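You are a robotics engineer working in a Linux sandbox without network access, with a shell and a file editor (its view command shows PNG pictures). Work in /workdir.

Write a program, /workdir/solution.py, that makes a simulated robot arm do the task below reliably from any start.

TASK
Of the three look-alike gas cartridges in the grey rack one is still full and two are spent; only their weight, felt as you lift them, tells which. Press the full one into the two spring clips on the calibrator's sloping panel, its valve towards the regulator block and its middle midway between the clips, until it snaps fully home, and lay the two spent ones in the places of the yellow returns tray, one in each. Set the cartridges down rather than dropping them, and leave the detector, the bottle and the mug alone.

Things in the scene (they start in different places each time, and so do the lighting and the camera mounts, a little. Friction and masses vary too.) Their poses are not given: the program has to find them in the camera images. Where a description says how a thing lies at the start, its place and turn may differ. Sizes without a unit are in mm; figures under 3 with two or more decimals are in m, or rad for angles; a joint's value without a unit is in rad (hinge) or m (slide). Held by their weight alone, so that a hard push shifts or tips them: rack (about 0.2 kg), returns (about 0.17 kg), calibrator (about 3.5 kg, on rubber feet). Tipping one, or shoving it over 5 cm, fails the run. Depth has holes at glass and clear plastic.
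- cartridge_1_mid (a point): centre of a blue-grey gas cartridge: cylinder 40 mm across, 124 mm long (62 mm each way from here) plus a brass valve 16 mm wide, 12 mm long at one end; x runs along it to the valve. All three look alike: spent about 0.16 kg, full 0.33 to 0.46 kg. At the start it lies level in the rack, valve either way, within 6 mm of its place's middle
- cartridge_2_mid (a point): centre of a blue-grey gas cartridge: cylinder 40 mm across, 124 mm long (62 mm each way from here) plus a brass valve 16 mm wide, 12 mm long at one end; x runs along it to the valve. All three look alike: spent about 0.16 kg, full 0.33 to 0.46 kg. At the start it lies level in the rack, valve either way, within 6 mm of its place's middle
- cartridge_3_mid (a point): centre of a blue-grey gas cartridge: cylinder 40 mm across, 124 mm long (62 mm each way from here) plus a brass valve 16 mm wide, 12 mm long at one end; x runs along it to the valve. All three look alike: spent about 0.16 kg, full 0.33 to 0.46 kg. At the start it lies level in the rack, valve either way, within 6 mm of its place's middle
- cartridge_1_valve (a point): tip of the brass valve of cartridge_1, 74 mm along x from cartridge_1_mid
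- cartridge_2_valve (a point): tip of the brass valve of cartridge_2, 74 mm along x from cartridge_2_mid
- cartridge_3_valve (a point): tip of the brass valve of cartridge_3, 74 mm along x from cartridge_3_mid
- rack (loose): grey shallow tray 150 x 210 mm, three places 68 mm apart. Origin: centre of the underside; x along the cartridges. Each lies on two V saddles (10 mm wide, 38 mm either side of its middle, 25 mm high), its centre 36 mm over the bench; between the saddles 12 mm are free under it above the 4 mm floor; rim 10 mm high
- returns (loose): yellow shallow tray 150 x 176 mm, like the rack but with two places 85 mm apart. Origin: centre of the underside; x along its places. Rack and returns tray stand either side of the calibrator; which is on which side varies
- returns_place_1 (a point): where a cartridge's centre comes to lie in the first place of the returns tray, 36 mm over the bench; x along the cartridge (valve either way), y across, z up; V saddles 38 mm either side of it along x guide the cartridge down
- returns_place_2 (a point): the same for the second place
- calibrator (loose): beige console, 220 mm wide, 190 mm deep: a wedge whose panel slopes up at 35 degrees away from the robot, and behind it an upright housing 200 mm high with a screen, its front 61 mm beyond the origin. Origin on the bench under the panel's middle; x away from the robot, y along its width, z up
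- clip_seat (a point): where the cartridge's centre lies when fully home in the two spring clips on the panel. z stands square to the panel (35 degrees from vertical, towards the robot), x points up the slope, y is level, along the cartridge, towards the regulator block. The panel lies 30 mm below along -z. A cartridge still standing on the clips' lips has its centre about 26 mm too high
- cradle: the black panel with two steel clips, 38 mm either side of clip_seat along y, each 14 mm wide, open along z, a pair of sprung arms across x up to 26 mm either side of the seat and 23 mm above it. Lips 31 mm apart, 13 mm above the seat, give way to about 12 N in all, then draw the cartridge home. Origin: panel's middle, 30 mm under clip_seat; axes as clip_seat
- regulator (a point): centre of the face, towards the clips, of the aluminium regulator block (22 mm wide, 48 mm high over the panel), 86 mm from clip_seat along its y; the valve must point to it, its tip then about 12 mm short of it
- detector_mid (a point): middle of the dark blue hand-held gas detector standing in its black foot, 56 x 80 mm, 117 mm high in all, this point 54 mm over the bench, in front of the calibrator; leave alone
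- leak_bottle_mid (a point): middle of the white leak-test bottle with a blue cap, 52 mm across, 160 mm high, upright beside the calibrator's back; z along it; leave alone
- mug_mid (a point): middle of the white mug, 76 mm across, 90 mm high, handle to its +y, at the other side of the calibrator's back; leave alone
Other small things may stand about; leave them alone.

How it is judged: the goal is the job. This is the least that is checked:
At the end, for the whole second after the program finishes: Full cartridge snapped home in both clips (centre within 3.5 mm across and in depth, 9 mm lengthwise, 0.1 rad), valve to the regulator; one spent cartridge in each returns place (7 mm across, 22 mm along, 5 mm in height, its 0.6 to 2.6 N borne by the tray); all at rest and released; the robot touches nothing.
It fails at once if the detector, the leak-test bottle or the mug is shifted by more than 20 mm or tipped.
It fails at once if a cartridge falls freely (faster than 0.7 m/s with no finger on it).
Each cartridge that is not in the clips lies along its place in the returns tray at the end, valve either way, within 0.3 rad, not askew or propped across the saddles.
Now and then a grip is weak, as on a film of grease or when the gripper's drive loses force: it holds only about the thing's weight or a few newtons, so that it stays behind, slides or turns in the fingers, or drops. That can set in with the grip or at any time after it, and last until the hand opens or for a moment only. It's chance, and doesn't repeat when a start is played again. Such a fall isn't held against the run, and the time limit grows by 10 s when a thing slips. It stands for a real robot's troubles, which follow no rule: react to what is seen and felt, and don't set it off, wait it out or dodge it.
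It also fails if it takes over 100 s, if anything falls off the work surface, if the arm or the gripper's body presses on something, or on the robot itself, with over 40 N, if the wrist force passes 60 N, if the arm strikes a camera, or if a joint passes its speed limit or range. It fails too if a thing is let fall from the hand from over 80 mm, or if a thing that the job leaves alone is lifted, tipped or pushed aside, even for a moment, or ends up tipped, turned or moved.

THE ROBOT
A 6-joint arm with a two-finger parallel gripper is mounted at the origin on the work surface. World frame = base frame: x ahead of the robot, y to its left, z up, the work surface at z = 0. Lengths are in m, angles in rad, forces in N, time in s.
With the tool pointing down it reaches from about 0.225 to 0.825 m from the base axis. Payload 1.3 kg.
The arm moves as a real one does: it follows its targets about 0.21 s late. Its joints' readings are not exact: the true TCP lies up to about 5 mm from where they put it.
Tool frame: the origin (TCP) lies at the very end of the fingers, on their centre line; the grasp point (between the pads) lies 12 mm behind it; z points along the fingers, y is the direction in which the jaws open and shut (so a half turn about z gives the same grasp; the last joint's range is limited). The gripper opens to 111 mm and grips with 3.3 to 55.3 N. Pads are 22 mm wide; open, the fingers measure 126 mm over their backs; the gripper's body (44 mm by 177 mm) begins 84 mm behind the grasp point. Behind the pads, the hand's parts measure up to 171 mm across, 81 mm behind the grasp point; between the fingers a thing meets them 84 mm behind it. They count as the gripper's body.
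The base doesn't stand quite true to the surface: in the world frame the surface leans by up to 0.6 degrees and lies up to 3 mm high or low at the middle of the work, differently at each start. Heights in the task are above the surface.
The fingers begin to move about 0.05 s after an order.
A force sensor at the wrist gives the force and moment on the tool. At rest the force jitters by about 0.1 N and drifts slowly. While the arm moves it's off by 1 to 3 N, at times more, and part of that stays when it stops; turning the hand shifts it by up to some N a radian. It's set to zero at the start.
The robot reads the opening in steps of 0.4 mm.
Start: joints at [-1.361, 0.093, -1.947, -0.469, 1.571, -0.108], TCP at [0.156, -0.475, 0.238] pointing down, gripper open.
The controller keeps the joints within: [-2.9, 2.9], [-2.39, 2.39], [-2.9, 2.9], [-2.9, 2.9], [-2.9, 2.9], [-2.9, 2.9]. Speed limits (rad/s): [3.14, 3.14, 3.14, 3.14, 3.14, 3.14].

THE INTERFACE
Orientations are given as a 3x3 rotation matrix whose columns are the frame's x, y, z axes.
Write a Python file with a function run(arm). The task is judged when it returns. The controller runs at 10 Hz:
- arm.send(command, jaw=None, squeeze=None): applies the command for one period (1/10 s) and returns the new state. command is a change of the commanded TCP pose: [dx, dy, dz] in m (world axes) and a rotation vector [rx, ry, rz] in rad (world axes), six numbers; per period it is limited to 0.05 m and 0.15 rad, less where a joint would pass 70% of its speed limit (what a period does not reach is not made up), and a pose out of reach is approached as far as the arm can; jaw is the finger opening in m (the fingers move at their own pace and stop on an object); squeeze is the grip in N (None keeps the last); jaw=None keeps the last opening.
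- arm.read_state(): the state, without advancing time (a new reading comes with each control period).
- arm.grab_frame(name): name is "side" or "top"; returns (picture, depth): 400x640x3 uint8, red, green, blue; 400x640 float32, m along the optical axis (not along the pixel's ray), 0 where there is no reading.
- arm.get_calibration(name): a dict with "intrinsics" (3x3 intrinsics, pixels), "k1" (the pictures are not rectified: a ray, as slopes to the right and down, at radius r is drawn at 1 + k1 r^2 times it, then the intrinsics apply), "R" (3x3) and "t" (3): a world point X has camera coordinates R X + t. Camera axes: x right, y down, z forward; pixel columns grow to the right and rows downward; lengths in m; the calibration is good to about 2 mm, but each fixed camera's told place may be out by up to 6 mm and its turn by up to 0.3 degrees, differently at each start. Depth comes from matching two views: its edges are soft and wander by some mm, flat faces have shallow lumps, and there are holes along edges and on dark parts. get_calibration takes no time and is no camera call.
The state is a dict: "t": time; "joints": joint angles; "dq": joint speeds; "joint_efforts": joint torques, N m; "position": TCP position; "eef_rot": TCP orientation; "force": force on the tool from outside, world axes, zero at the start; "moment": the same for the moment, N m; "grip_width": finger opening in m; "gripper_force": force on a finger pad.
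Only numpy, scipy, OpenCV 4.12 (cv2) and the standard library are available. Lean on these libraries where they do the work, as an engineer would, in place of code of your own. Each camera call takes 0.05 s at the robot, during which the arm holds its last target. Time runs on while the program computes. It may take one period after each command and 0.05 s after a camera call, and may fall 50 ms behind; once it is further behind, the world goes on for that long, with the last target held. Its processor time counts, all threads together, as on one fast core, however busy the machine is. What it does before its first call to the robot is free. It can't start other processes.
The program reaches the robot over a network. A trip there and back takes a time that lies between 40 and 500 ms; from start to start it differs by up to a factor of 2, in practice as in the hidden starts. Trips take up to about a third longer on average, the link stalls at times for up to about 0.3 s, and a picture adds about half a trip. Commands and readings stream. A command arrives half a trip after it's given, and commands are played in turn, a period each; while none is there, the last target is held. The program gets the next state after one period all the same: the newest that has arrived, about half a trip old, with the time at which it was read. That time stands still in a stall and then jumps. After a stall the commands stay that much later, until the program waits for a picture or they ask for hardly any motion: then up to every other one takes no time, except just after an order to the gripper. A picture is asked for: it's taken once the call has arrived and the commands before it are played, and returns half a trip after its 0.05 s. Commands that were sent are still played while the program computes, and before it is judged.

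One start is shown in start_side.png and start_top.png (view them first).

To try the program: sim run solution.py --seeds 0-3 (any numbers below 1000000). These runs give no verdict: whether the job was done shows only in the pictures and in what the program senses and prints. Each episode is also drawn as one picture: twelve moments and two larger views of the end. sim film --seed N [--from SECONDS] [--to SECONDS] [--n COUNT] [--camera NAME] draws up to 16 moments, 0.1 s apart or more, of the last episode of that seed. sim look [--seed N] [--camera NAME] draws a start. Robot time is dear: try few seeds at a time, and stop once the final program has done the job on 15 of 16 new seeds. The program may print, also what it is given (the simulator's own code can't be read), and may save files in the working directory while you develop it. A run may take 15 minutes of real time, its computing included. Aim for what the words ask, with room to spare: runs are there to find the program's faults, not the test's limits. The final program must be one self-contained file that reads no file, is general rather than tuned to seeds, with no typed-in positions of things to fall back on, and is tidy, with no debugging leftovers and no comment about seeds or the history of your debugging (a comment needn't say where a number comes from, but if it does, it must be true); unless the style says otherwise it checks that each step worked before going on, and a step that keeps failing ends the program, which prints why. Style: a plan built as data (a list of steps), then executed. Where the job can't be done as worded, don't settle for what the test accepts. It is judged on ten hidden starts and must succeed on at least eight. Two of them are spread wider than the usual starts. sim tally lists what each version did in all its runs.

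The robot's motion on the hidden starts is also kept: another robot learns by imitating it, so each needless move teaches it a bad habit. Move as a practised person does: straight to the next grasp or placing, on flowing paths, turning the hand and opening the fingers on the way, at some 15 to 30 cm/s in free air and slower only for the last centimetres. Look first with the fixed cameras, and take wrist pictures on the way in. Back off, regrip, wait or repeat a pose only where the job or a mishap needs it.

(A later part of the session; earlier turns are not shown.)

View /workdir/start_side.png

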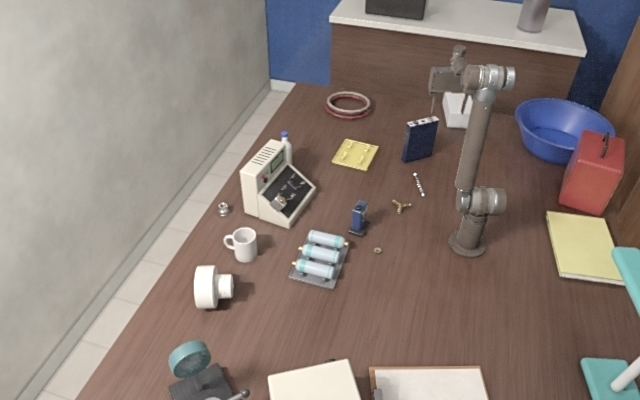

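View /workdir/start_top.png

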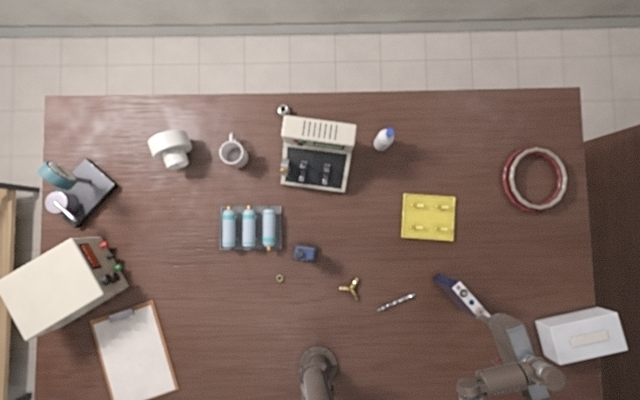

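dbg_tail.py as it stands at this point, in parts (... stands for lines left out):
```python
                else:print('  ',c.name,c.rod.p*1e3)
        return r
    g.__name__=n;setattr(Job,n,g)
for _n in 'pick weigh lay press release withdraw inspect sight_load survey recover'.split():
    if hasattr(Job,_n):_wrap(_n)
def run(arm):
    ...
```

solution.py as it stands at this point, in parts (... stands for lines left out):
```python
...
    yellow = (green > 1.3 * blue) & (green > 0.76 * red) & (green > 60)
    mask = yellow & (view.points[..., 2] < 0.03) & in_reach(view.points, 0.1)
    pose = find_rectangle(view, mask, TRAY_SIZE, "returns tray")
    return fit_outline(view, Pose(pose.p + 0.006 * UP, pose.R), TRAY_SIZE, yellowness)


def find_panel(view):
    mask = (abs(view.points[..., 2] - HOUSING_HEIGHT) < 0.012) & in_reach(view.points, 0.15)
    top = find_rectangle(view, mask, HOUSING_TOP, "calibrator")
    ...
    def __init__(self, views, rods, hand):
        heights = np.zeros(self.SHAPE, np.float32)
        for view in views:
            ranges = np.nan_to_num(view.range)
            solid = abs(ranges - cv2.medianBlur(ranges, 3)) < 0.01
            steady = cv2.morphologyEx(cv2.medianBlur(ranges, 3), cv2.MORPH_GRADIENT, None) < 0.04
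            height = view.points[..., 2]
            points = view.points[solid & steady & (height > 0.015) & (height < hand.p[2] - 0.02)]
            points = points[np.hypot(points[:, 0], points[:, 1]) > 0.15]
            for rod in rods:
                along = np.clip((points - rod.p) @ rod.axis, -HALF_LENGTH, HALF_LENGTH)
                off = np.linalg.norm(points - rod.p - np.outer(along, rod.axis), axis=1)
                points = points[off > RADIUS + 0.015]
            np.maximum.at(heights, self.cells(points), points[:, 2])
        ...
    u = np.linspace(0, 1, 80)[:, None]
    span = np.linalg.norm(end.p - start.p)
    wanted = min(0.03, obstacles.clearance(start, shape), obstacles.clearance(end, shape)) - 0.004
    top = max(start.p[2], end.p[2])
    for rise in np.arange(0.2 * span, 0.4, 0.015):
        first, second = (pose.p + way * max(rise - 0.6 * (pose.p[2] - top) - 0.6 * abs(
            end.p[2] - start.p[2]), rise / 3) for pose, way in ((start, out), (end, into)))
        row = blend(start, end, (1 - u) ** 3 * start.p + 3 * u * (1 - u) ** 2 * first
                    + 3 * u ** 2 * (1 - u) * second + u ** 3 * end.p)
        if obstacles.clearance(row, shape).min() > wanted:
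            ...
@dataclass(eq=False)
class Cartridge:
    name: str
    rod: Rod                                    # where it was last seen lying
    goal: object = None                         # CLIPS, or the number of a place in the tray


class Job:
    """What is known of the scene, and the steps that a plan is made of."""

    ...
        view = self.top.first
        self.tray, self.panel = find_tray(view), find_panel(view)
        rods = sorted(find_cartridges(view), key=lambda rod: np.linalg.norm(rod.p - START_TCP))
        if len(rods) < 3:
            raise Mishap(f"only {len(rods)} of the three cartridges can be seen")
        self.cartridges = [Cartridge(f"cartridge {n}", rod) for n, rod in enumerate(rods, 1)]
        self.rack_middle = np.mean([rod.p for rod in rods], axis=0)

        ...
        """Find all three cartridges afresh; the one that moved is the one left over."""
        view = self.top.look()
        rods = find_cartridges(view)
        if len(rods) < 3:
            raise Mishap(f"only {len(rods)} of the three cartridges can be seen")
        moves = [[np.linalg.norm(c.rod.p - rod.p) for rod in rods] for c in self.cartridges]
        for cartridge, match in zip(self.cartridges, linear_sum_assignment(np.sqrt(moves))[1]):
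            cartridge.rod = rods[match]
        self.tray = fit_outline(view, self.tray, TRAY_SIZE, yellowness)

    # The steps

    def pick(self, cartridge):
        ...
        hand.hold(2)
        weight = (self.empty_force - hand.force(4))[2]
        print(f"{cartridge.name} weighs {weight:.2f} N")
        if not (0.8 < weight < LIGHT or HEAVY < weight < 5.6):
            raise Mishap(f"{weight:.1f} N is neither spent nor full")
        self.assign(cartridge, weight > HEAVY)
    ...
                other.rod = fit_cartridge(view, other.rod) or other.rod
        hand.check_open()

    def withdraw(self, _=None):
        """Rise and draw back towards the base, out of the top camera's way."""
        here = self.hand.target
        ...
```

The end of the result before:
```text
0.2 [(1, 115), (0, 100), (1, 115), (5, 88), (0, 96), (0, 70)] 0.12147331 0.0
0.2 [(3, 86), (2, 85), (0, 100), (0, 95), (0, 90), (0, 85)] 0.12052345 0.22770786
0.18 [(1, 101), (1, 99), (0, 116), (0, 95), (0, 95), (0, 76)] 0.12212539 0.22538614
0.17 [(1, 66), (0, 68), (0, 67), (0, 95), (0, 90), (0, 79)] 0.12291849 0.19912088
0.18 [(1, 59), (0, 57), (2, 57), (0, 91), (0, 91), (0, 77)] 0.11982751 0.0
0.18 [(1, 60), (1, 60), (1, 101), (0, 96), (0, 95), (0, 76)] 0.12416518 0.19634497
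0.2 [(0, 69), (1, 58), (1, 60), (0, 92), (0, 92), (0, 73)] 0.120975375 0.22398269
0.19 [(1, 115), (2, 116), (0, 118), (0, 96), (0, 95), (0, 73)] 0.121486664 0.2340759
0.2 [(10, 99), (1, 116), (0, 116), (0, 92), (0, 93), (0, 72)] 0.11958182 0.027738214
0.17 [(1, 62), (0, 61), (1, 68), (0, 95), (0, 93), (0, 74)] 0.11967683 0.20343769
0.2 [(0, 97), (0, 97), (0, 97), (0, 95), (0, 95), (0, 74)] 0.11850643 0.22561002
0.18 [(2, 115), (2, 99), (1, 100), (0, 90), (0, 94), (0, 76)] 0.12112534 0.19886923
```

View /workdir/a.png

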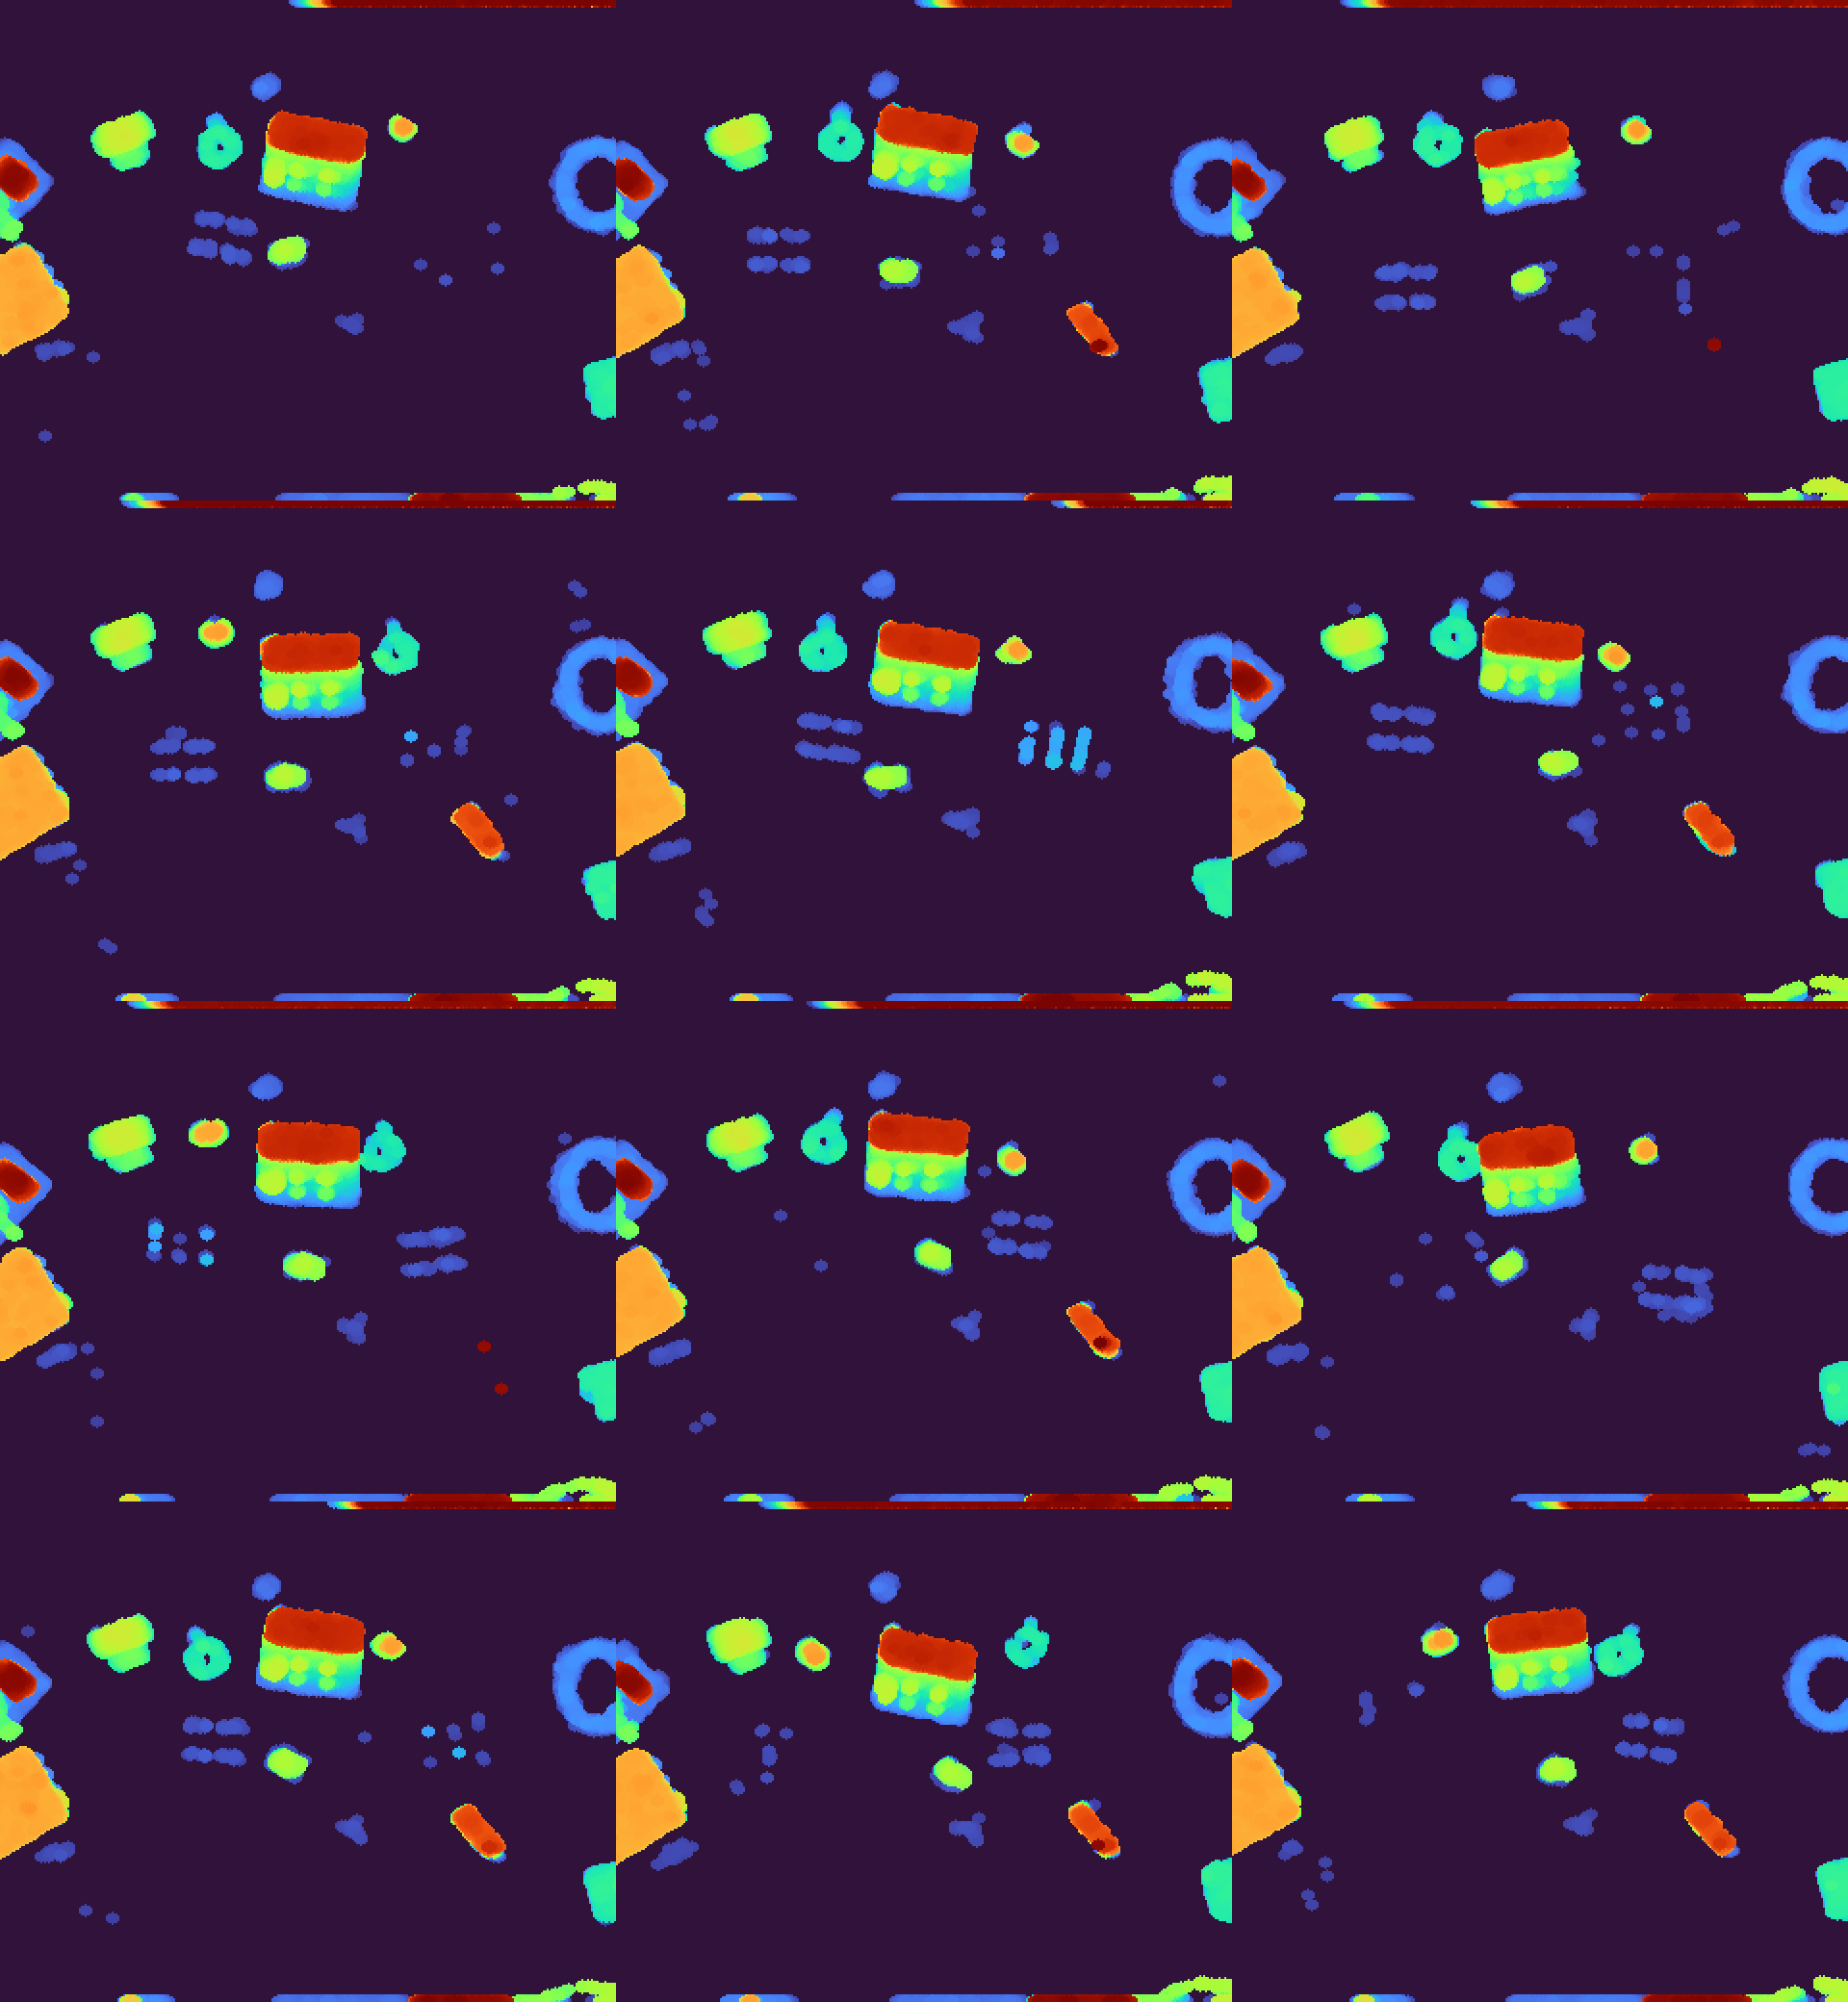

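```bash
cd /workdir; python3 - <<'E'
s=open('solution.py').read()
def rep(a,b):
    global s
    assert s.count(a)==1,a
    s=s.replace(a,b)
def between(a,b,new):
    global s
    i=s.index(a);j=s.index(b,i) if b else len(s);s=s[:i]+new+s[j:]
between("            ranges = np.nan_to_num","            for rod in rods:",'''            ranges = np.nan_to_num(view.range)
            smooth = cv2.medianBlur(ranges, 3)
            solid = ((abs(ranges - smooth) < 0.01)
                     & (cv2.morphologyEx(smooth, cv2.MORPH_GRADIENT, None) < 0.04))
            points = view.points[solid & (view.points[..., 2] > 0.015)]
            x, y, z = points.T
            robot = (np.hypot(x, y) < 0.15) | ((x < hand.p[0] + 0.15) & (z > hand.p[2] - 0.04))
            points = points[~robot]
''')
between("    top = max(start.p[2]","        row = blend",'''    for level in min(start.p[2], end.p[2]) + np.arange(0.25 * span, 0.5, 0.015):
        first = start.p + out * max(level - start.p[2], 0.15 * span)
        second = end.p + into * max(level - end.p[2], 0.15 * span)
''')
rep('''    rod: Rod                                    # where it was last seen lying
    goal: object = None                         # CLIPS, or the number of a place in the tray
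''','''    rod: Rod                                    # where it was last seen lying
    slot: Rod                                   # its place in the rack
    weights: tuple = ()
    goal: object = None                         # CLIPS, or the number of a place in the tray
''')
rep('Cartridge(f"cartridge {n}", rod)','Cartridge(f"cartridge {n}", rod, rod)')
between("        if not (0.8 < weight","    def press",'''        if not 0.8 < weight < 5.6:
            raise Mishap(f"no cartridge weighs {weight:.1f} N")
        cartridge.weights += (weight,)
        if LIGHT < weight < HEAVY and len(cartridge.weights) == 1:
            raise Mishap("its weight is in doubt")
        self.assign(cartridge, np.mean(cartridge.weights) > (LIGHT + HEAVY) / 2)

    def deliver(self, cartridge):
        if cartridge.goal == CLIPS:
            self.press()
        else:
            place = self.place(cartridge.goal)
            self.lay(Rod(place.p, place.R[:, 0]))

    def put_back(self, cartridge):
        self.lay(cartridge.slot)

    def lay(self, rod):
        """Carry the held cartridge to rod, valve either way, and lower it until it is borne."""
        hand = self.hand
        rod = Rod(rod.p - 0.001 * UP, unit(rod.axis * [1, 1, 0]) * np.sign(rod.axis[0] * hand.load.axis[0]))
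        goal = self.stance(rod, UP, hand.load)
        if not self.travel(goal, UP, HOVER, (0.015, 0.04)):
            if np.linalg.norm(hand.target.p - goal.p) > HOVER:
                raise Mishap("the cartridge met something on its way")
            return
        hanging = hand.force(8)[2]
        hand.hold(LAG - 1)
        for _ in range(12):
            if hand.force()[2] > hanging + 1.2:
                return
            hand.tick(backed(hand.target, UP, -0.001))
        raise Mishap("nothing bears the cartridge")

''')
between("    def withdraw",None,'''    def withdraw(self, _=None, swing=0.0):
        """Rise and draw back towards the base, out of the top camera's way."""
        here = self.hand.target
        distance, about_base = np.hypot(*here.p[:2]), turn(swing * UP)
        spot = Pose(about_base @ here.p * max(distance - 0.13, 0.3) / distance, about_base @ here.R)
        spot.p[2] = max(here.p[2] + self.hand.sunk, 0.16)
        rise = max(0.04 - self.obstacles.clearance(spot, np.vstack([BODY, FINGERS])), 0)
        spot = backed(spot, UP, rise)
        back = unit(np.r_[here.p[:2], spot.p[2]] - spot.p + 1e-6 * UP)
        if not self.travel(spot, back, 0.0, (0, CRUISE), jaw=OPENING):
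            raise Mishap("the hand met something as it withdrew")
        self.hand.out = UP
        self.hand.hold(2)

    def inspect(self, _=None):
        """Look until all three cartridges are seen, and those out of place lie still."""
        for _ in range(12):
            before = [cartridge.rod.p for cartridge in self.cartridges]
            if not self.survey():
                self.withdraw(swing=-0.5 * np.sign(self.hand.target.p[1]))
            elif all(self.is_home(cartridge) or np.linalg.norm(cartridge.rod.p - p) < 0.003
                     for cartridge, p in zip(self.cartridges, before)):
                return
            self.hand.hold(2)
        raise Mishap("the three cartridges cannot all be seen at rest")

    def find_again(self, cartridge):
        """After a failed grip: see whether it stayed behind, and else look for it."""
        self.hand.open()
        seen = fit_cartridge(self.top.look(), cartridge.rod)
        if seen and np.linalg.norm(seen.p - cartridge.rod.p) < 0.008:
            cartridge.rod = seen
        else:
            self.withdraw()
            self.inspect()


Step = namedtuple("Step", "action cartridge", defaults=[None])


def make_plan(job):
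    """The steps for every cartridge that is not yet where it belongs."""
    plan = [Step(action, cartridge) for cartridge in job.cartridges if not job.is_home(cartridge)
            for action in (job.pick, job.weigh, job.deliver, job.release)]
    return plan and plan + [Step(job.withdraw), Step(job.inspect)]


def make_recovery(job, failed):
    """The steps that leave the hand empty and the scene known after a step has failed."""
    if job.hand.load:
        return [Step(job.put_back, failed.cartridge), Step(job.release, failed.cartridge)]
    if failed.cartridge:
        return [Step(job.find_again, failed.cartridge)]
    return [Step(job.inspect)]


def execute(job):
    attempts = Counter()
    plan = make_plan(job)
    while plan:
        step = plan.pop(0)
        label = step.action.__name__ + (f" {step.cartridge.name}" if step.cartridge else "")
        attempts[label] += 1
        if attempts[label] > TRIES:
            raise Mishap(f"'{label}' has been tried {TRIES} times and the job is still not done")
        try:
            step.action(step.cartridge)
        except Mishap as mishap:
            print(f"{label}: {mishap}")
            plan = make_recovery(job, step)
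        plan = plan or make_plan(job)


def run(arm):
    cv2.setNumThreads(1)
    try:
        execute(Job(arm))
    except Mishap as mishap:
        print(f"Stopped: {mishap}")
    else:
        print("Done: the full cartridge is in the clips and the spent ones are in the returns tray.")
''')
rep('''        if len(rods) < 3:
            raise Mishap(f"only {len(rods)} of the three cartridges can be seen")
        moves''','''        if len(rods) < 3:
            return False
        moves''')
rep('''TRAY_SIZE, yellowness)

    # The steps''','''TRAY_SIZE, yellowness)
        return True

    # The steps''')
open('solution.py','w').write(s)
E
sed -i 's/survey recover/survey find_again/' dbg_tail.py
cat > show.py <<'E'
import pickle,sys,numpy as np,glob
np.set_printoptions(precision=1,suppress=True,linewidth=220,floatmode='fixed',sign=' ')
d=pickle.load(open(sys.argv[1],'rb'));a,b=map(float,sys.argv[2:4])
P,R=d['panel'];seat=P+.03*R[:,2]
cmd=np.array([0.156, -0.475, 0.238])
for tag,c,k,s,tg,off in d['L']:
    cmd=cmd+c[:3]
    if a<=s['t']<=b:
        m=tg[0]+s['position']-cmd
        if tag in('press',) or len(sys.argv)>4: print(f"{tag:8}{s['t']:6.2f}",(tg[0]-seat)@R*1e3,(m-seat)@R*1e3,s['force']@R,f"{s['grip_width']*1e3:.1f} {s['gripper_force']:.0f}",k or '')
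        else: print(f"{tag:8}{s['t']:6.2f}",tg[0]*1e3,m*1e3,f"v{np.linalg.norm(c[:3])*1e3:.0f}",s['force'],f"{s['grip_width']*1e3:.1f} {s['gripper_force']:.0f}",k or '')
E
cat solution.py dbg_tail.py > dbg.py; sim run dbg.py --seeds 0-1
```

```text
seed 0: ran (34.59 s, 0.23 s of it while the program computed)
  peaks (forces smoothed over 0.04 s; joint_speed as a share of its limit): {'wrist_N': 11.14, 'joint_speed': 0.52}
  printed:
      5.1 sight True [ 0.1 -1.  -0. ] [-0.5  0.   0. ] [100.   0.   0.]
    cartridge 1 weighs 1.63 N
      16.5 sight True [-0.   0.3  0. ] [-0.  0.  0.] [100.   0.   0.]
    cartridge 2 weighs 1.69 N
      29.1 sight True [ 4.2 -0.8  3. ] [6.1 0.  0. ] [-100.    0.    0.]
      32.9 cartridge 1 2 [10.3 -2.6 -0.4] [99.9 -3.4  4. ]
      32.9 cartridge 2 1 [ 9.7 -1.4 -1.3] [100.   -0.4  -2.5]
      32.9 cartridge 3 clips [ 0.2  2.3 -2.1] [100.   -0.6   1.9]
    Done: the full cartridge is in the clips and the spent ones are in the returns tray.
    /workdir/log/r220120892.pkl
seed 1: ran (33.91 s, 0.23 s of it while the program computed)
  peaks (forces smoothed over 0.04 s; joint_speed as a share of its limit): {'wrist_N': 9.57, 'joint_speed': 0.31}
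  printed:
      4.9 sight True [-0.3 -5.9 -0. ] [-0.1  0.  -4.8] [-100.    0.    0.]
    cartridge 1 weighs 1.57 N
      16.0 sight True [ 0.2  4.9 -0. ] [-0.5  0.   0. ] [100.   0.   0.]
    cartridge 2 weighs 1.94 N
      28.5 sight True [3.3 0.6 2.3] [4.8 0.  0. ] [100.   0.   0.]
      32.2 cartridge 1 2 [ 2.2 -0.9 -0.6] [-100.    -0.5   -0.5]
      32.2 cartridge 2 1 [ 5.2 -0.3 -1.2] [100.    0.7  -2.3]
      32.2 cartridge 3 clips [ 0.2  1.4 -1.5] [100.   -2.4   1.9]
    Done: the full cartridge is in the clips and the spent ones are in the returns tray.
    /workdir/log/r220119996.pkl
seed 0 drawn, picture: /workdir/pics/film_15_0.png
seed 1 drawn, picture: /workdir/pics/film_15_1.png
2 run
```

View /workdir/pics/film_15_0.png

```bash
cd /workdir; python3 show.py log/r220120892.pkl 0 12.5; python3 show.py log/r220120892.pkl 28 32 p;python3 show.py log/r220119996.pkl 28 31.3 p
```

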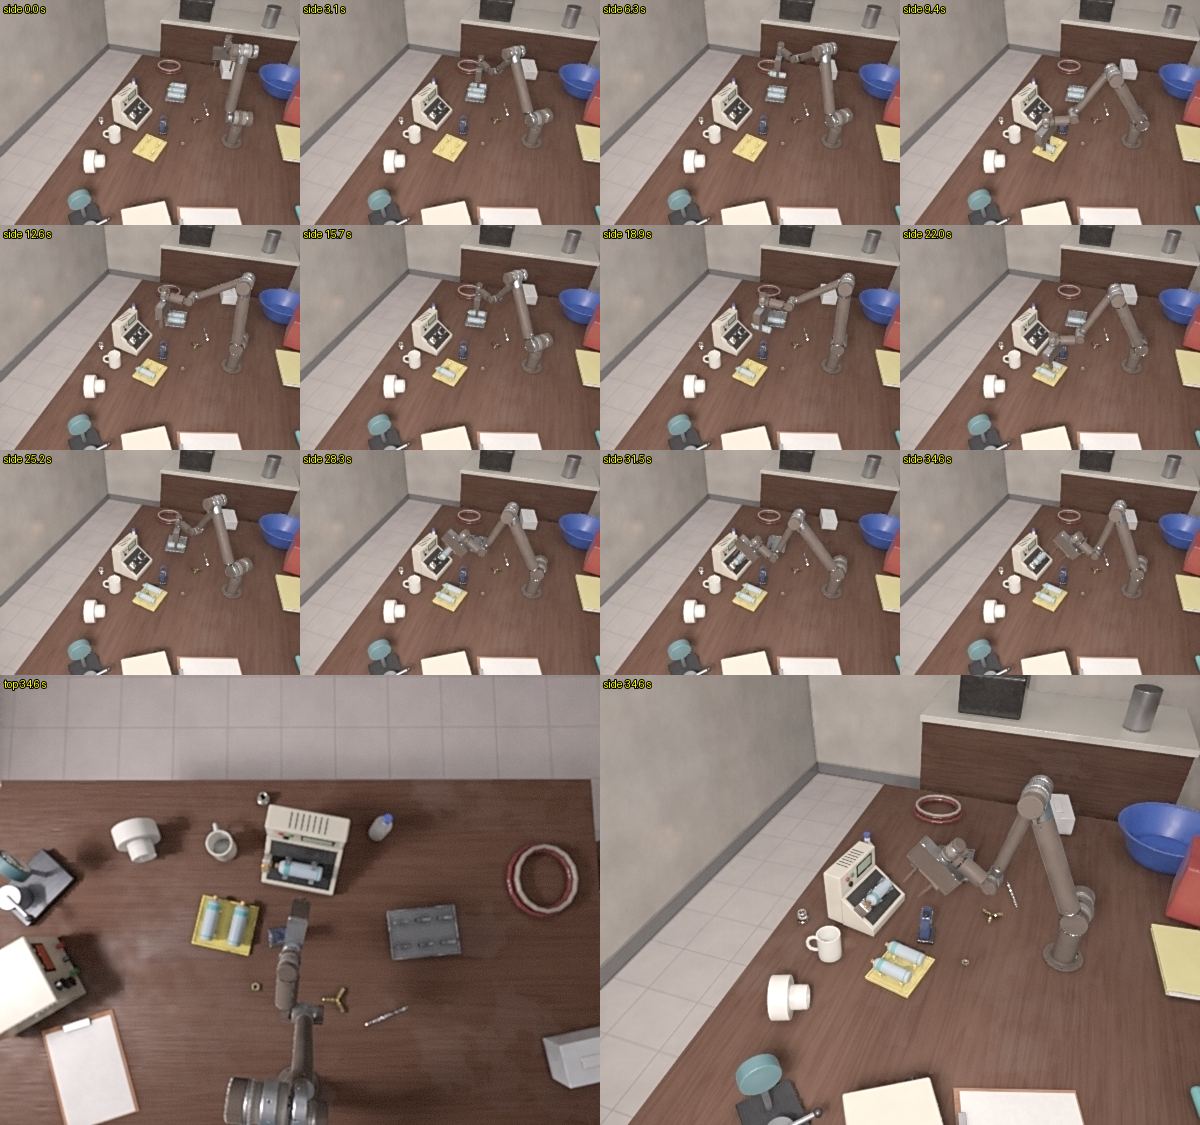

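```text
pick      0.72 [ 158.1 -470.7  251.6] [ 157.2 -466.1  238.4] v3 [-0.3 -0.0 -0.5] 111.1 0 {'jaw': 0.061}
pick      0.81 [ 158.6 -470.7  255.1] [ 150.1 -465.9  234.3] v10 [-0.3  0.4 -1.7] 111.1 0 
pick      0.90 [ 166.1 -470.3  261.8] [ 140.6 -467.0  240.4] v17 [ 0.0 -0.1  0.2] 102.6 0 
pick      1.00 [ 183.2 -469.5  263.7] [ 133.5 -466.9  246.3] v24 [-0.0  0.6 -2.2] 87.5 0 
pick      1.10 [ 207.2 -468.3  260.3] [ 132.1 -471.3  259.5] v28 [-2.7 -0.5 -0.6] 71.6 0 
pick      1.22 [ 234.2 -467.0  253.2] [ 150.9 -470.8  269.0] v28 [ 0.1  0.7 -1.4] 62.0 0 
pick      1.32 [ 260.3 -465.7  244.3] [ 174.2 -470.3  271.7] v25 [-1.3  0.1 -0.3] 61.3 0 
pick      1.42 [ 283.4 -464.6  235.3] [ 199.2 -468.2  266.3] v23 [-0.8  0.3 -1.4] 60.9 0 
pick      1.51 [ 304.1 -463.6  226.2] [ 222.7 -467.3  260.7] v22 [ 0.3  0.5 -0.9] 60.9 0 
pick      1.60 [ 323.5 -462.6  217.0] [ 245.1 -466.1  253.7] v21 [-0.2  0.9 -0.4] 60.9 0 
pick      1.70 [ 342.4 -461.7  207.3] [ 268.0 -464.6  246.0] v22 [-0.4  0.2 -0.8] 60.9 0 
pick      1.82 [ 361.4 -460.8  196.7] [ 292.2 -462.5  237.0] v23 [-0.7  0.4 -1.2] 60.9 0 
pick      1.89 [ 380.9 -459.8  184.8] [ 305.8 -461.4  232.7] v26 [ 0.3  0.2 -0.4] 60.9 0 
pick      2.00 [ 402.1 -458.8  170.4] [ 326.2 -460.1  225.0] v28 [-0.6  0.0 -0.5] 60.9 0 
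pick      2.08 [ 423.9 -457.7  153.2] [ 344.3 -459.4  218.3] v28 [-1.0 -0.0 -0.6] 60.9 0 
pick      2.23 [ 443.8 -456.7  133.7] [ 376.6 -458.6  203.5] v28 [-1.4 -0.4 -0.2] 60.9 0 
pick      2.33 [ 459.5 -456.0  110.8] [ 408.0 -457.3  187.5] v23 [-0.7  0.7 -0.1] 60.9 0 
pick      2.41 [ 464.8 -455.7   88.3] [ 430.3 -456.2  166.4] v16 [-0.2 -0.2 -0.6] 60.9 0 
pick      2.52 [ 464.8 -455.7   72.0] [ 450.7 -453.1  137.4] v10 [-1.1 -0.5 -0.8] 60.9 0 
pick      2.61 [ 464.8 -455.7   62.2] [ 460.6 -451.4  116.0] v8 [-0.8 -0.5 -1.3] 60.9 0 
pick      2.71 [ 464.8 -455.7   54.3] [ 466.2 -451.4   98.3] v8 [-0.9  0.2 -1.8] 60.9 0 
pick      2.80 [ 464.8 -455.7   46.3] [ 469.5 -453.0   87.1] v8 [-0.4 -0.1 -1.4] 60.9 0 
pick      2.92 [ 464.8 -455.7   38.5] [ 469.8 -455.2   69.6] v4 [-0.1 -0.5 -0.7] 60.9 0 
pick      3.02 [ 464.8 -455.7   34.9] [ 468.1 -455.1   55.1] v0 [-1.0 -0.7 -0.3] 60.9 0 
pick      3.12 [ 464.8 -455.7   34.9] [ 467.6 -454.5   46.7] v0 [-0.6 -0.2 -1.1] 60.9 0 
pick      3.23 [ 464.8 -455.7   34.9] [ 467.2 -453.9   40.1] v0 [-0.8 -0.6 -0.8] 60.9 0 {'jaw': 0.0, 'squeeze': 40.0}
pick      3.32 [ 464.8 -455.7   34.9] [ 466.7 -454.5   37.7] v0 [-0.7 -0.5 -0.8] 60.9 0 
pick      3.42 [ 464.8 -455.7   34.9] [ 466.1 -455.1   36.6] v0 [-1.0 -0.2 -0.6] 53.5 0 
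pick      3.52 [ 464.8 -455.7   34.9] [ 464.9 -456.4   36.3] v0 [-0.6 -1.1 -2.0] 38.7 40 
pick      3.60 [ 464.8 -455.7   34.9] [ 465.0 -456.4   36.2] v0 [-1.0 -0.1 -0.2] 38.7 40 
weigh     3.73 [ 464.8 -455.7   34.9] [ 465.0 -456.4   33.0] v3 [-1.4  0.1  0.5] 38.7 40 
weigh     3.82 [ 464.8 -455.7   38.2] [ 465.0 -456.3   26.6] v10 [-1.4  0.4  0.9] 38.7 40 
weigh     3.91 [ 464.8 -455.7   47.8] [ 464.9 -456.2   21.8] v14 [-1.4  0.4  0.9] 38.7 40 
weigh     3.99 [ 464.8 -455.7   62.1] [ 464.9 -456.1   26.6] v10 [-1.1  0.1  1.0] 38.7 40 
weigh     4.12 [ 464.8 -455.7   71.7] [ 461.6 -454.3   34.1] v3 [-0.3 -1.2 -2.2] 38.7 40 
weigh     4.22 [ 464.8 -455.7   74.9] [ 460.1 -452.6   46.1] v0 [-0.7 -0.8 -2.4] 38.7 40 
weigh     4.33 [ 464.8 -455.7   74.9] [ 461.0 -454.1   58.8] v0 [-1.2 -0.1 -2.1] 38.7 40 
weigh     4.42 [ 464.8 -455.7   74.9] [ 462.6 -455.4   68.0] v0 [-1.1 -0.3 -2.0] 38.7 40 
weigh     4.52 [ 464.8 -455.7   74.9] [ 463.0 -455.7   71.6] v0 [-0.8 -0.2 -2.3] 38.7 40 
weigh     4.62 [ 464.8 -455.7   74.9] [ 463.2 -455.9   73.3] v0 [-0.9 -0.3 -2.4] 38.7 40 
weigh     4.72 [ 464.8 -455.7   74.9] [ 463.4 -456.1   74.2] v0 [-0.9 -0.2 -2.3] 38.7 40 
sight_load  5.10 [ 464.8 -455.7   74.9] [ 464.7 -455.8   75.3] v0 [-1.1 -0.3 -2.6] 38.7 40 
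weigh     5.19 [ 464.7 -454.7   74.9] [ 464.9 -454.6   75.3] v0 [-1.0 -0.4 -2.4] 38.7 40 
weigh     5.30 [ 464.7 -454.7   74.9] [ 465.0 -454.6   75.4] v0 [-1.0 -0.3 -2.4] 38.7 40 
lay       5.40 [ 464.7 -454.7   74.9] [ 465.0 -454.5   71.9] v3 [-1.1 -0.2 -2.5] 38.7 40 
lay       5.49 [ 464.7 -454.7   78.4] [ 465.0 -454.4   65.0] v10 [-0.9 -0.3 -2.3] 38.7 40 
lay       5.59 [ 464.7 -454.7   88.8] [ 464.7 -456.3   58.4] v17 [-1.2 -0.2 -2.5] 38.7 40 
lay       5.68 [ 464.8 -452.7  106.1] [ 464.0 -463.6   55.6] v24 [-0.7 -0.1 -2.6] 38.7 40 
lay       5.77 [ 465.2 -442.8  128.0] [ 463.5 -472.1   62.1] v28 [-0.5 -0.5 -3.0] 38.7 40 
lay       5.88 [ 466.0 -424.2  148.7] [ 462.9 -475.2   81.2] v28 [-0.6 -1.0 -2.3] 38.7 40 
lay       5.99 [ 467.1 -401.6  164.9] [ 461.0 -473.6  104.5] v28 [-0.6 -0.1 -2.8] 38.7 40 
lay       6.10 [ 468.2 -377.0  177.8] [ 464.7 -463.5  132.5] v28 [-0.4 -0.6 -1.1] 38.7 40 
lay       6.19 [ 469.3 -351.2  188.2] [ 466.6 -446.5  151.3] v28 [-0.9 -1.1 -1.8] 38.7 40 
lay       6.30 [ 470.5 -324.7  196.8] [ 467.9 -422.5  168.6] v28 [-1.7 -1.4 -2.0] 38.7 40 
lay       6.39 [ 471.7 -297.7  203.9] [ 469.5 -400.0  181.3] v28 [-0.9 -0.6 -2.3] 38.7 40 
lay       6.50 [ 473.0 -270.5  209.7] [ 471.1 -372.1  193.2] v28 [-1.8 -0.7 -2.6] 38.7 40 
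lay       6.58 [ 474.2 -243.0  214.4] [ 472.2 -352.2  200.4] v28 [-1.5 -0.7 -2.2] 38.7 40 
lay       6.69 [ 475.5 -215.5  218.1] [ 474.0 -320.7  209.4] v28 [ 0.6 -0.3 -1.8] 38.7 40 
lay       6.79 [ 476.7 -187.8  221.1] [ 475.5 -293.4  215.8] v28 [-0.9 -0.8 -2.4] 38.7 40 
lay       6.89 [ 478.0 -160.0  223.2] [ 477.0 -265.8  221.1] v28 [-0.7 -0.6 -1.2] 38.7 40 
lay       6.97 [ 479.2 -132.2  224.5] [ 478.2 -242.7  224.8] v28 [-0.7 -0.3 -1.8] 38.7 40 
lay       7.10 [ 480.5 -104.3  225.1] [ 480.1 -207.8  229.0] v28 [-0.6 -0.0 -1.6] 38.7 40 
lay       7.17 [481.7 -76.5 225.0] [ 481.3 -186.9  231.1] v28 [-1.2  0.1 -1.8] 38.7 40 
lay       7.29 [483.0 -48.7 224.2] [ 483.0 -154.3  233.2] v28 [-1.3 -0.5 -2.6] 38.7 40 
lay       7.38 [484.2 -20.9 222.6] [ 484.3 -128.5  234.3] v28 [-0.9 -0.1 -1.9] 38.7 40 
lay       7.49 [ 485.5    6.9  220.3] [485.5 -98.0 234.4] v28 [-0.9  0.1 -1.4] 38.7 40 
lay       7.59 [ 486.7   34.6  217.2] [486.4 -69.8 233.7] v28 [-0.8 -0.2 -2.6] 38.7 40 
lay       7.67 [ 488.0   62.1  213.1] [487.6 -46.5 233.4] v28 [-1.4 -0.2 -2.7] 38.7 40 
lay       7.80 [ 489.2   89.5  208.1] [489.5 -11.6 234.7] v28 [-0.9  0.2 -1.8] 38.7 40 
lay       7.90 [ 490.4  116.7  202.0] [ 490.6   16.6  233.0] v28 [-0.8  0.6 -1.6] 38.7 40 
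lay       7.97 [ 491.7  143.5  194.5] [ 490.9   35.5  231.0] v28 [-0.8 -0.1 -1.8] 38.7 40 
lay       8.08 [ 492.8  169.8  185.5] [ 490.2   68.1  224.4] v28 [-1.0  0.3 -2.2] 38.7 40 
lay       8.20 [ 494.0  195.4  174.3] [ 491.5  100.8  218.8] v28 [-1.4  0.3 -1.8] 38.7 40 
lay       8.29 [ 495.1  219.6  160.6] [ 493.2  127.6  215.2] v28 [-0.0 -0.2 -2.4] 38.7 40 
lay       8.38 [ 496.1  241.3  143.2] [ 494.6  154.2  211.9] v28 [-1.1 -0.9 -2.0] 38.7 40 
lay       8.49 [ 496.8  258.0  121.1] [ 496.7  193.1  202.2] v27 [-1.0  0.2 -1.4] 38.7 40 
lay       8.57 [ 497.2  265.6   94.9] [ 497.4  220.8  186.1] v22 [-0.5 -0.4 -2.7] 38.7 40 
lay       8.70 [ 497.2  265.8   72.9] [ 497.5  248.7  156.7] v15 [-0.6 -0.2 -1.4] 38.7 40 
lay       8.78 [ 497.2  265.8   57.7] [ 499.5  259.2  132.0] v8 [ 0.5  0.3 -2.7] 38.7 40 
lay       8.90 [ 497.2  265.8   49.6] [ 502.2  268.2  104.8] v4 [-0.5 -0.2 -2.4] 38.7 40 
lay       8.98 [ 497.2  265.8   45.5] [ 501.9  269.6   88.6] v4 [-1.0 -0.3 -2.4] 38.7 40 
lay       9.10 [ 497.2  265.8   41.6] [ 502.2  270.9   74.0] v4 [-1.1 -0.0 -2.6] 38.7 40 
lay       9.18 [ 497.2  265.8   37.6] [ 502.0  270.3   64.5] v3 [-0.5 -0.1 -1.9] 38.7 40 
lay       9.28 [ 497.2  265.8   35.0] [ 500.3  268.2   52.4] v0 [-0.7 -0.2 -2.4] 38.7 40 
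lay       9.39 [ 497.2  265.8   35.0] [ 499.3  266.8   44.8] v0 [-1.1 -0.1 -2.2] 38.7 40 
lay       9.45 [ 497.2  265.8   35.0] [ 498.7  266.5   41.7] v0 [-0.7 -0.0 -2.2] 38.7 40 
lay       9.59 [ 497.2  265.8   35.0] [ 497.9  266.3   38.5] v1 [-0.6 -0.1 -1.6] 38.7 40 
lay       9.69 [ 497.2  265.8   34.0] [ 497.7  267.6   38.0] v1 [-0.4 -0.1 -1.6] 38.7 40 
lay       9.78 [ 497.2  265.8   33.0] [ 497.0  268.7   37.4] v1 [-0.7  0.5 -1.5] 38.7 40 
lay       9.89 [ 497.2  265.8   32.0] [ 497.5  268.0   37.1] v1 [-1.0  0.3 -0.5] 38.7 40 
release  10.00 [ 497.2  265.8   31.0] [ 497.9  268.2   35.7] v0 [-0.9  1.1  0.8] 38.7 40 {'jaw': 0.061}
release  10.10 [ 497.2  265.8   31.0] [ 498.4  267.8   35.1] v0 [-0.4  1.0  1.8] 38.7 40 
release  10.20 [ 497.2  265.8   31.0] [ 497.5  266.4   32.9] v0 [-0.9  0.3 -0.8] 43.2 0 
release  10.62 [ 497.2  265.8   31.0] [ 496.7  265.5   30.9] v0 [-0.7 -0.1 -0.6] 60.9 0 
pick     10.73 [ 497.2  265.8   31.0] [ 496.8  265.4   27.4] v4 [-0.7 -0.2 -0.8] 60.9 0 {'jaw': 0.061}
pick     10.82 [ 497.2  265.8   34.5] [ 496.9  265.5   20.6] v10 [-0.7 -0.1 -0.6] 60.9 0 
pick     10.93 [ 497.2  265.8   44.9] [ 496.8  265.6   13.6] v17 [-0.8 -0.0 -0.7] 60.9 0 
pick     11.02 [ 497.2  265.8   62.3] [ 495.2  265.2    6.2] v24 [-0.5 -0.2 -1.3] 60.9 0 
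pick     11.12 [ 497.2  265.8   86.6] [ 494.0  271.3   11.3] v28 [-1.4 -0.5 -1.4] 60.9 0 
pick     11.23 [ 496.9  259.1  113.4] [ 495.4  281.9   32.5] v28 [-1.0  0.6 -1.1] 60.9 0 
pick     11.32 [ 496.1  242.3  135.6] [ 495.6  287.1   56.1] v28 [-1.6 -0.3 -1.2] 60.9 0 
pick     11.43 [ 495.0  220.2  152.5] [ 495.6  285.8   85.6] v28 [-0.6  0.2 -1.8] 60.9 0 
pick     11.52 [ 493.8  195.6  165.6] [ 495.9  276.8  107.3] v28 [-0.8  0.2 -1.2] 60.9 0 
pick     11.61 [ 492.6  169.8  176.0] [ 496.8  262.1  128.5] v28 [-1.4  0.2 -0.6] 60.9 0 
pick     11.72 [ 491.3  143.2  184.4] [ 498.8  237.6  151.5] v28 [-0.4 -0.4  0.6] 60.9 0 
pick     11.82 [ 490.0  116.1  191.1] [ 497.7  215.4  164.0] v28 [-1.4 -0.3 -0.3] 60.9 0 
pick     11.92 [ 488.7   88.8  196.6] [ 496.7  189.8  175.4] v28 [ 0.1 -0.1  0.0] 60.9 0 
pick     12.03 [ 487.4   61.3  200.9] [ 495.5  161.0  185.1] v28 [-0.6 -0.4 -1.0] 60.9 0 
pick     12.12 [ 486.0   33.6  204.3] [ 494.3  133.9  192.5] v28 [-0.2 -0.3 -0.8] 60.9 0 
pick     12.23 [ 484.7    5.8  206.7] [ 493.1  104.0  198.8] v28 [-0.8  0.2 -0.3] 60.9 0 
pick     12.32 [483.4 -22.0 208.3] [ 492.1   80.7  203.0] v28 [-0.5  0.3 -0.9] 60.9 0 
pick     12.43 [482.0 -49.9 209.0] [ 490.6   47.9  207.2] v28 [-1.1  0.4 -0.3] 60.9 0 
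pick     12.50 [480.7 -77.7 209.0] [ 489.6   28.9  209.5] v28 [-1.0  0.9 -0.9] 60.9 0 
press    28.07 [  0.0   0.0  55.0] [-11.2 -55.8  86.5] [-2.5 -0.1 -3.4] 39.1 40 
press    28.18 [  0.0   0.0  55.0] [ -6.7 -31.2  79.4] [-2.1  0.5 -4.2] 39.1 40 
press    28.27 [  0.0   0.0  55.0] [ -5.0 -12.4  71.9] [-3.1  1.6 -4.0] 39.1 40 
press    28.38 [  0.0   0.0  55.0] [-3.5 -5.1 64.0] [-2.2  0.7 -4.1] 39.1 40 
press    28.42 [  0.0   0.0  55.0] [-2.9 -2.9 61.8] [-2.7  0.7 -3.7] 39.1 40 
press    28.42 [  0.0   0.0  55.0] [-2.9 -2.9 61.8] [-2.7  0.7 -3.7] 39.1 40 
press    28.68 [  0.0   0.0  55.0] [-0.1 -0.4 56.2] [-2.2  0.2 -3.9] 39.1 40 
press    28.78 [  0.0   0.0  55.0] [ 0.1 -0.2 55.6] [-2.4  0.2 -3.8] 39.1 40 
sight_load 29.14 [  0.0   0.0  55.0] [  0.4   0.1  55.3] [-2.3  0.2 -3.9] 39.1 40 
press    29.25 [-5.2 -0.0 55.0] [-5.6 -0.8 58.1] [-2.5  0.3 -3.8] 39.1 40 
press    29.35 [-4.4  0.9 52.1] [-7.1 -2.7 64.0] [-2.3  0.3 -3.7] 39.1 40 
press    29.43 [-2.0  3.7 43.3] [-6.5 -2.2 63.4] [-2.4  0.1 -3.5] 39.1 40 
press    29.53 [  0.0   6.1  34.9] [-3.8  0.7 57.3] [-3.0  0.5 -3.5] 39.1 40 
press    29.63 [  0.0   6.1  30.5] [-2.4  2.4 50.7] [-3.0  0.2 -4.0] 39.1 40 
press    29.72 [  0.0   6.1  27.6] [-1.3  4.1 45.0] [-2.5  0.4 -4.3] 39.1 40 
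press    29.86 [  0.0   6.1  24.8] [-0.2  5.5 36.9] [-2.4  0.5 -4.1] 39.1 40 
press    29.95 [  0.0   6.1  21.9] [  0.2   5.9  33.2] [-2.5  0.4 -4.1] 39.1 40 
press    30.02 [  0.0   6.1  19.1] [-0.3  6.3 31.2] [-5.9 -0.3  1.9] 39.1 40 
press    30.15 [-0.0  6.1 16.2] [-2.8  6.7 26.4] [-7.3  0.2  1.7] 39.1 40 
press    30.15 [-0.0  6.1 13.4] [-2.8  6.6 26.4] [-7.3  0.2  1.7] 39.1 40 
press    30.35 [-0.0  6.1 10.5] [-2.1  7.0 21.4] [-7.7  0.1  3.2] 39.1 40 
press    30.46 [ 0.0  6.1  7.6] [-2.4  7.2 18.4] [-7.0 -0.0  1.8] 39.1 40 
press    30.53 [ 0.0  6.1  4.8] [-2.4  7.2 17.0] [-6.7 -0.1  1.4] 39.1 40 
press    30.65 [ 0.0  6.1  1.9] [-2.8  7.2 13.0] [-6.3  0.1 -1.2] 39.1 40 
press    30.75 [ 0.0  6.1  0.0] [-3.0  7.3  8.0] [-6.1  0.3 -3.6] 39.1 40 
press    30.85 [ 0.0  6.1  0.0] [-3.0  7.5  4.9] [-5.8  0.2 -6.1] 39.1 40 
press    30.95 [ 0.0  6.1  0.0] [-2.9  7.8  2.3] [-6.2 -0.2 -6.7] 39.1 40 
press    31.06 [ 0.0  6.1  0.0] [-2.8  8.0  0.4] [-7.8  0.1 -6.3] 39.1 40 
release  31.15 [ 0.0  6.1  0.0] [-2.4  7.9 -0.1] [-7.9  0.4 -6.4] 39.1 40 {'jaw': 0.061}
release  31.26 [ 0.0  6.1  0.0] [-2.0  7.8 -0.4] [-8.5  0.9 -7.1] 39.1 17 
release  31.32 [ 0.0  6.1  0.0] [ 1.6  7.7  1.7] [-6.6  0.1 -1.1] 45.4 4 
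withdraw 31.73 [ 0.0  6.1  0.0] [ 6.7  5.9 -0.4] [ 0.1  0.6 -0.4] 60.9 0 {'jaw': 0.061}
withdraw 31.82 [ 0.0  6.1  3.1] [ 6.4  5.2 -6.8] [ 0.2  0.2 -0.5] 60.9 0 
withdraw 31.82 [  0.0   6.1  12.3] [  6.3   5.3 -13.0] [ 0.2  0.2 -0.5] 60.9 0 
press    28.06 [-0.0  0.0 55.0] [-1.5  0.5 55.5] [-3.2  1.2 -3.7] 39.1 40 
press    28.14 [-0.0  0.0 55.0] [-0.8 -0.0 55.4] [-2.9  1.2 -3.7] 39.1 40 
sight_load 28.50 [-0.0  0.0 55.0] [ 0.3 -0.4 55.3] [-3.0  1.1 -3.7] 39.1 40 
press    28.60 [-4.0 -0.0 55.0] [-4.3  0.3 58.2] [-3.1  1.0 -3.7] 39.1 40 
press    28.71 [-3.4 -0.8 52.0] [-5.4  1.8 64.1] [-3.3  1.1 -3.6] 39.1 40 
press    28.77 [-1.5 -3.0 43.1] [-4.7  1.2 63.6] [-3.0  1.1 -3.5] 39.1 40 
press    28.89 [-0.0 -4.8 34.2] [-2.3 -1.4 55.6] [-2.9  1.2 -3.0] 39.1 40 
press    29.00 [-0.0 -4.8 30.3] [-1.1 -3.0 47.7] [-2.5  1.3 -3.4] 39.1 40 
press    29.11 [-0.0 -4.8 27.4] [-0.5 -4.7 40.4] [-3.1  1.1 -4.3] 39.1 40 
press    29.21 [-0.0 -4.8 24.6] [-0.1 -5.5 35.6] [-3.4  1.2 -3.9] 39.1 40 
press    29.29 [-0.0 -4.8 21.8] [ 0.2 -5.5 32.5] [-3.4  0.9 -3.5] 39.1 40 
press    29.41 [-0.0 -4.8 18.9] [ 0.5 -5.1 28.7] [-3.0  1.4 -3.7] 39.1 40 
press    29.51 [-0.0 -4.8 16.1] [ 0.7 -5.0 25.9] [-3.0  1.3 -3.3] 39.1 40 
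press    29.59 [-0.0 -4.8 13.3] [ 1.4 -5.2 24.5] [-4.2  1.3  1.7] 39.1 40 
press    29.71 [-0.0 -4.8 10.4] [ 1.6 -6.3 21.7] [-4.2  1.8  3.8] 39.1 40 
press    29.79 [-0.0 -4.8  7.6] [ 1.6 -7.1 19.4] [-4.9  1.4  4.2] 39.1 40 
press    29.90 [-0.0 -4.8  4.7] [ 1.5 -7.3 16.2] [-4.3  1.0  2.9] 39.1 40 
press    30.01 [-0.0 -4.8  1.9] [ 1.2 -7.2 11.6] [-3.0  0.8  0.3] 39.1 40 
press    30.08 [-0.0 -4.8  0.0] [ 0.9 -6.7  6.9] [-2.4  0.5 -2.0] 39.1 40 
press    30.21 [-0.0 -4.8  0.0] [ 0.5 -5.5  2.8] [-1.4  0.7 -5.7] 39.1 40 
press    30.30 [-0.0 -4.8  0.0] [ 0.4 -4.9  0.9] [-0.7  0.7 -6.7] 39.1 40 
press    30.40 [-0.0 -4.8  0.0] [ 0.4 -4.5  0.2] [-0.8  0.8 -7.0] 39.1 40 
release  30.50 [-0.0 -4.8  0.0] [ 0.4 -4.5  0.1] [-0.9  0.7 -6.8] 39.1 40 {'jaw': 0.061}
release  30.61 [-0.0 -4.8  0.0] [ 0.4 -4.5  0.1] [-0.8  0.6 -6.6] 39.5 3 
release  30.71 [-0.0 -4.8  0.0] [ 3.6 -4.5  1.8] [-0.4  0.8  0.1] 51.3 0 
withdraw 31.04 [-0.0 -4.8  0.0] [ 2.4 -4.6 -2.0] [-1.1  1.0 -0.6] 60.9 0 {'jaw': 0.061}
withdraw 31.14 [-0.0 -4.8  3.1] [ 2.1 -4.5 -8.3] [-1.2  1.1 -0.9] 60.9 0 
withdraw 31.23 [-0.0 -4.8 12.2] [  2.1  -4.6 -14.3] [-0.4  1.1 -0.0] 60.9 0
```

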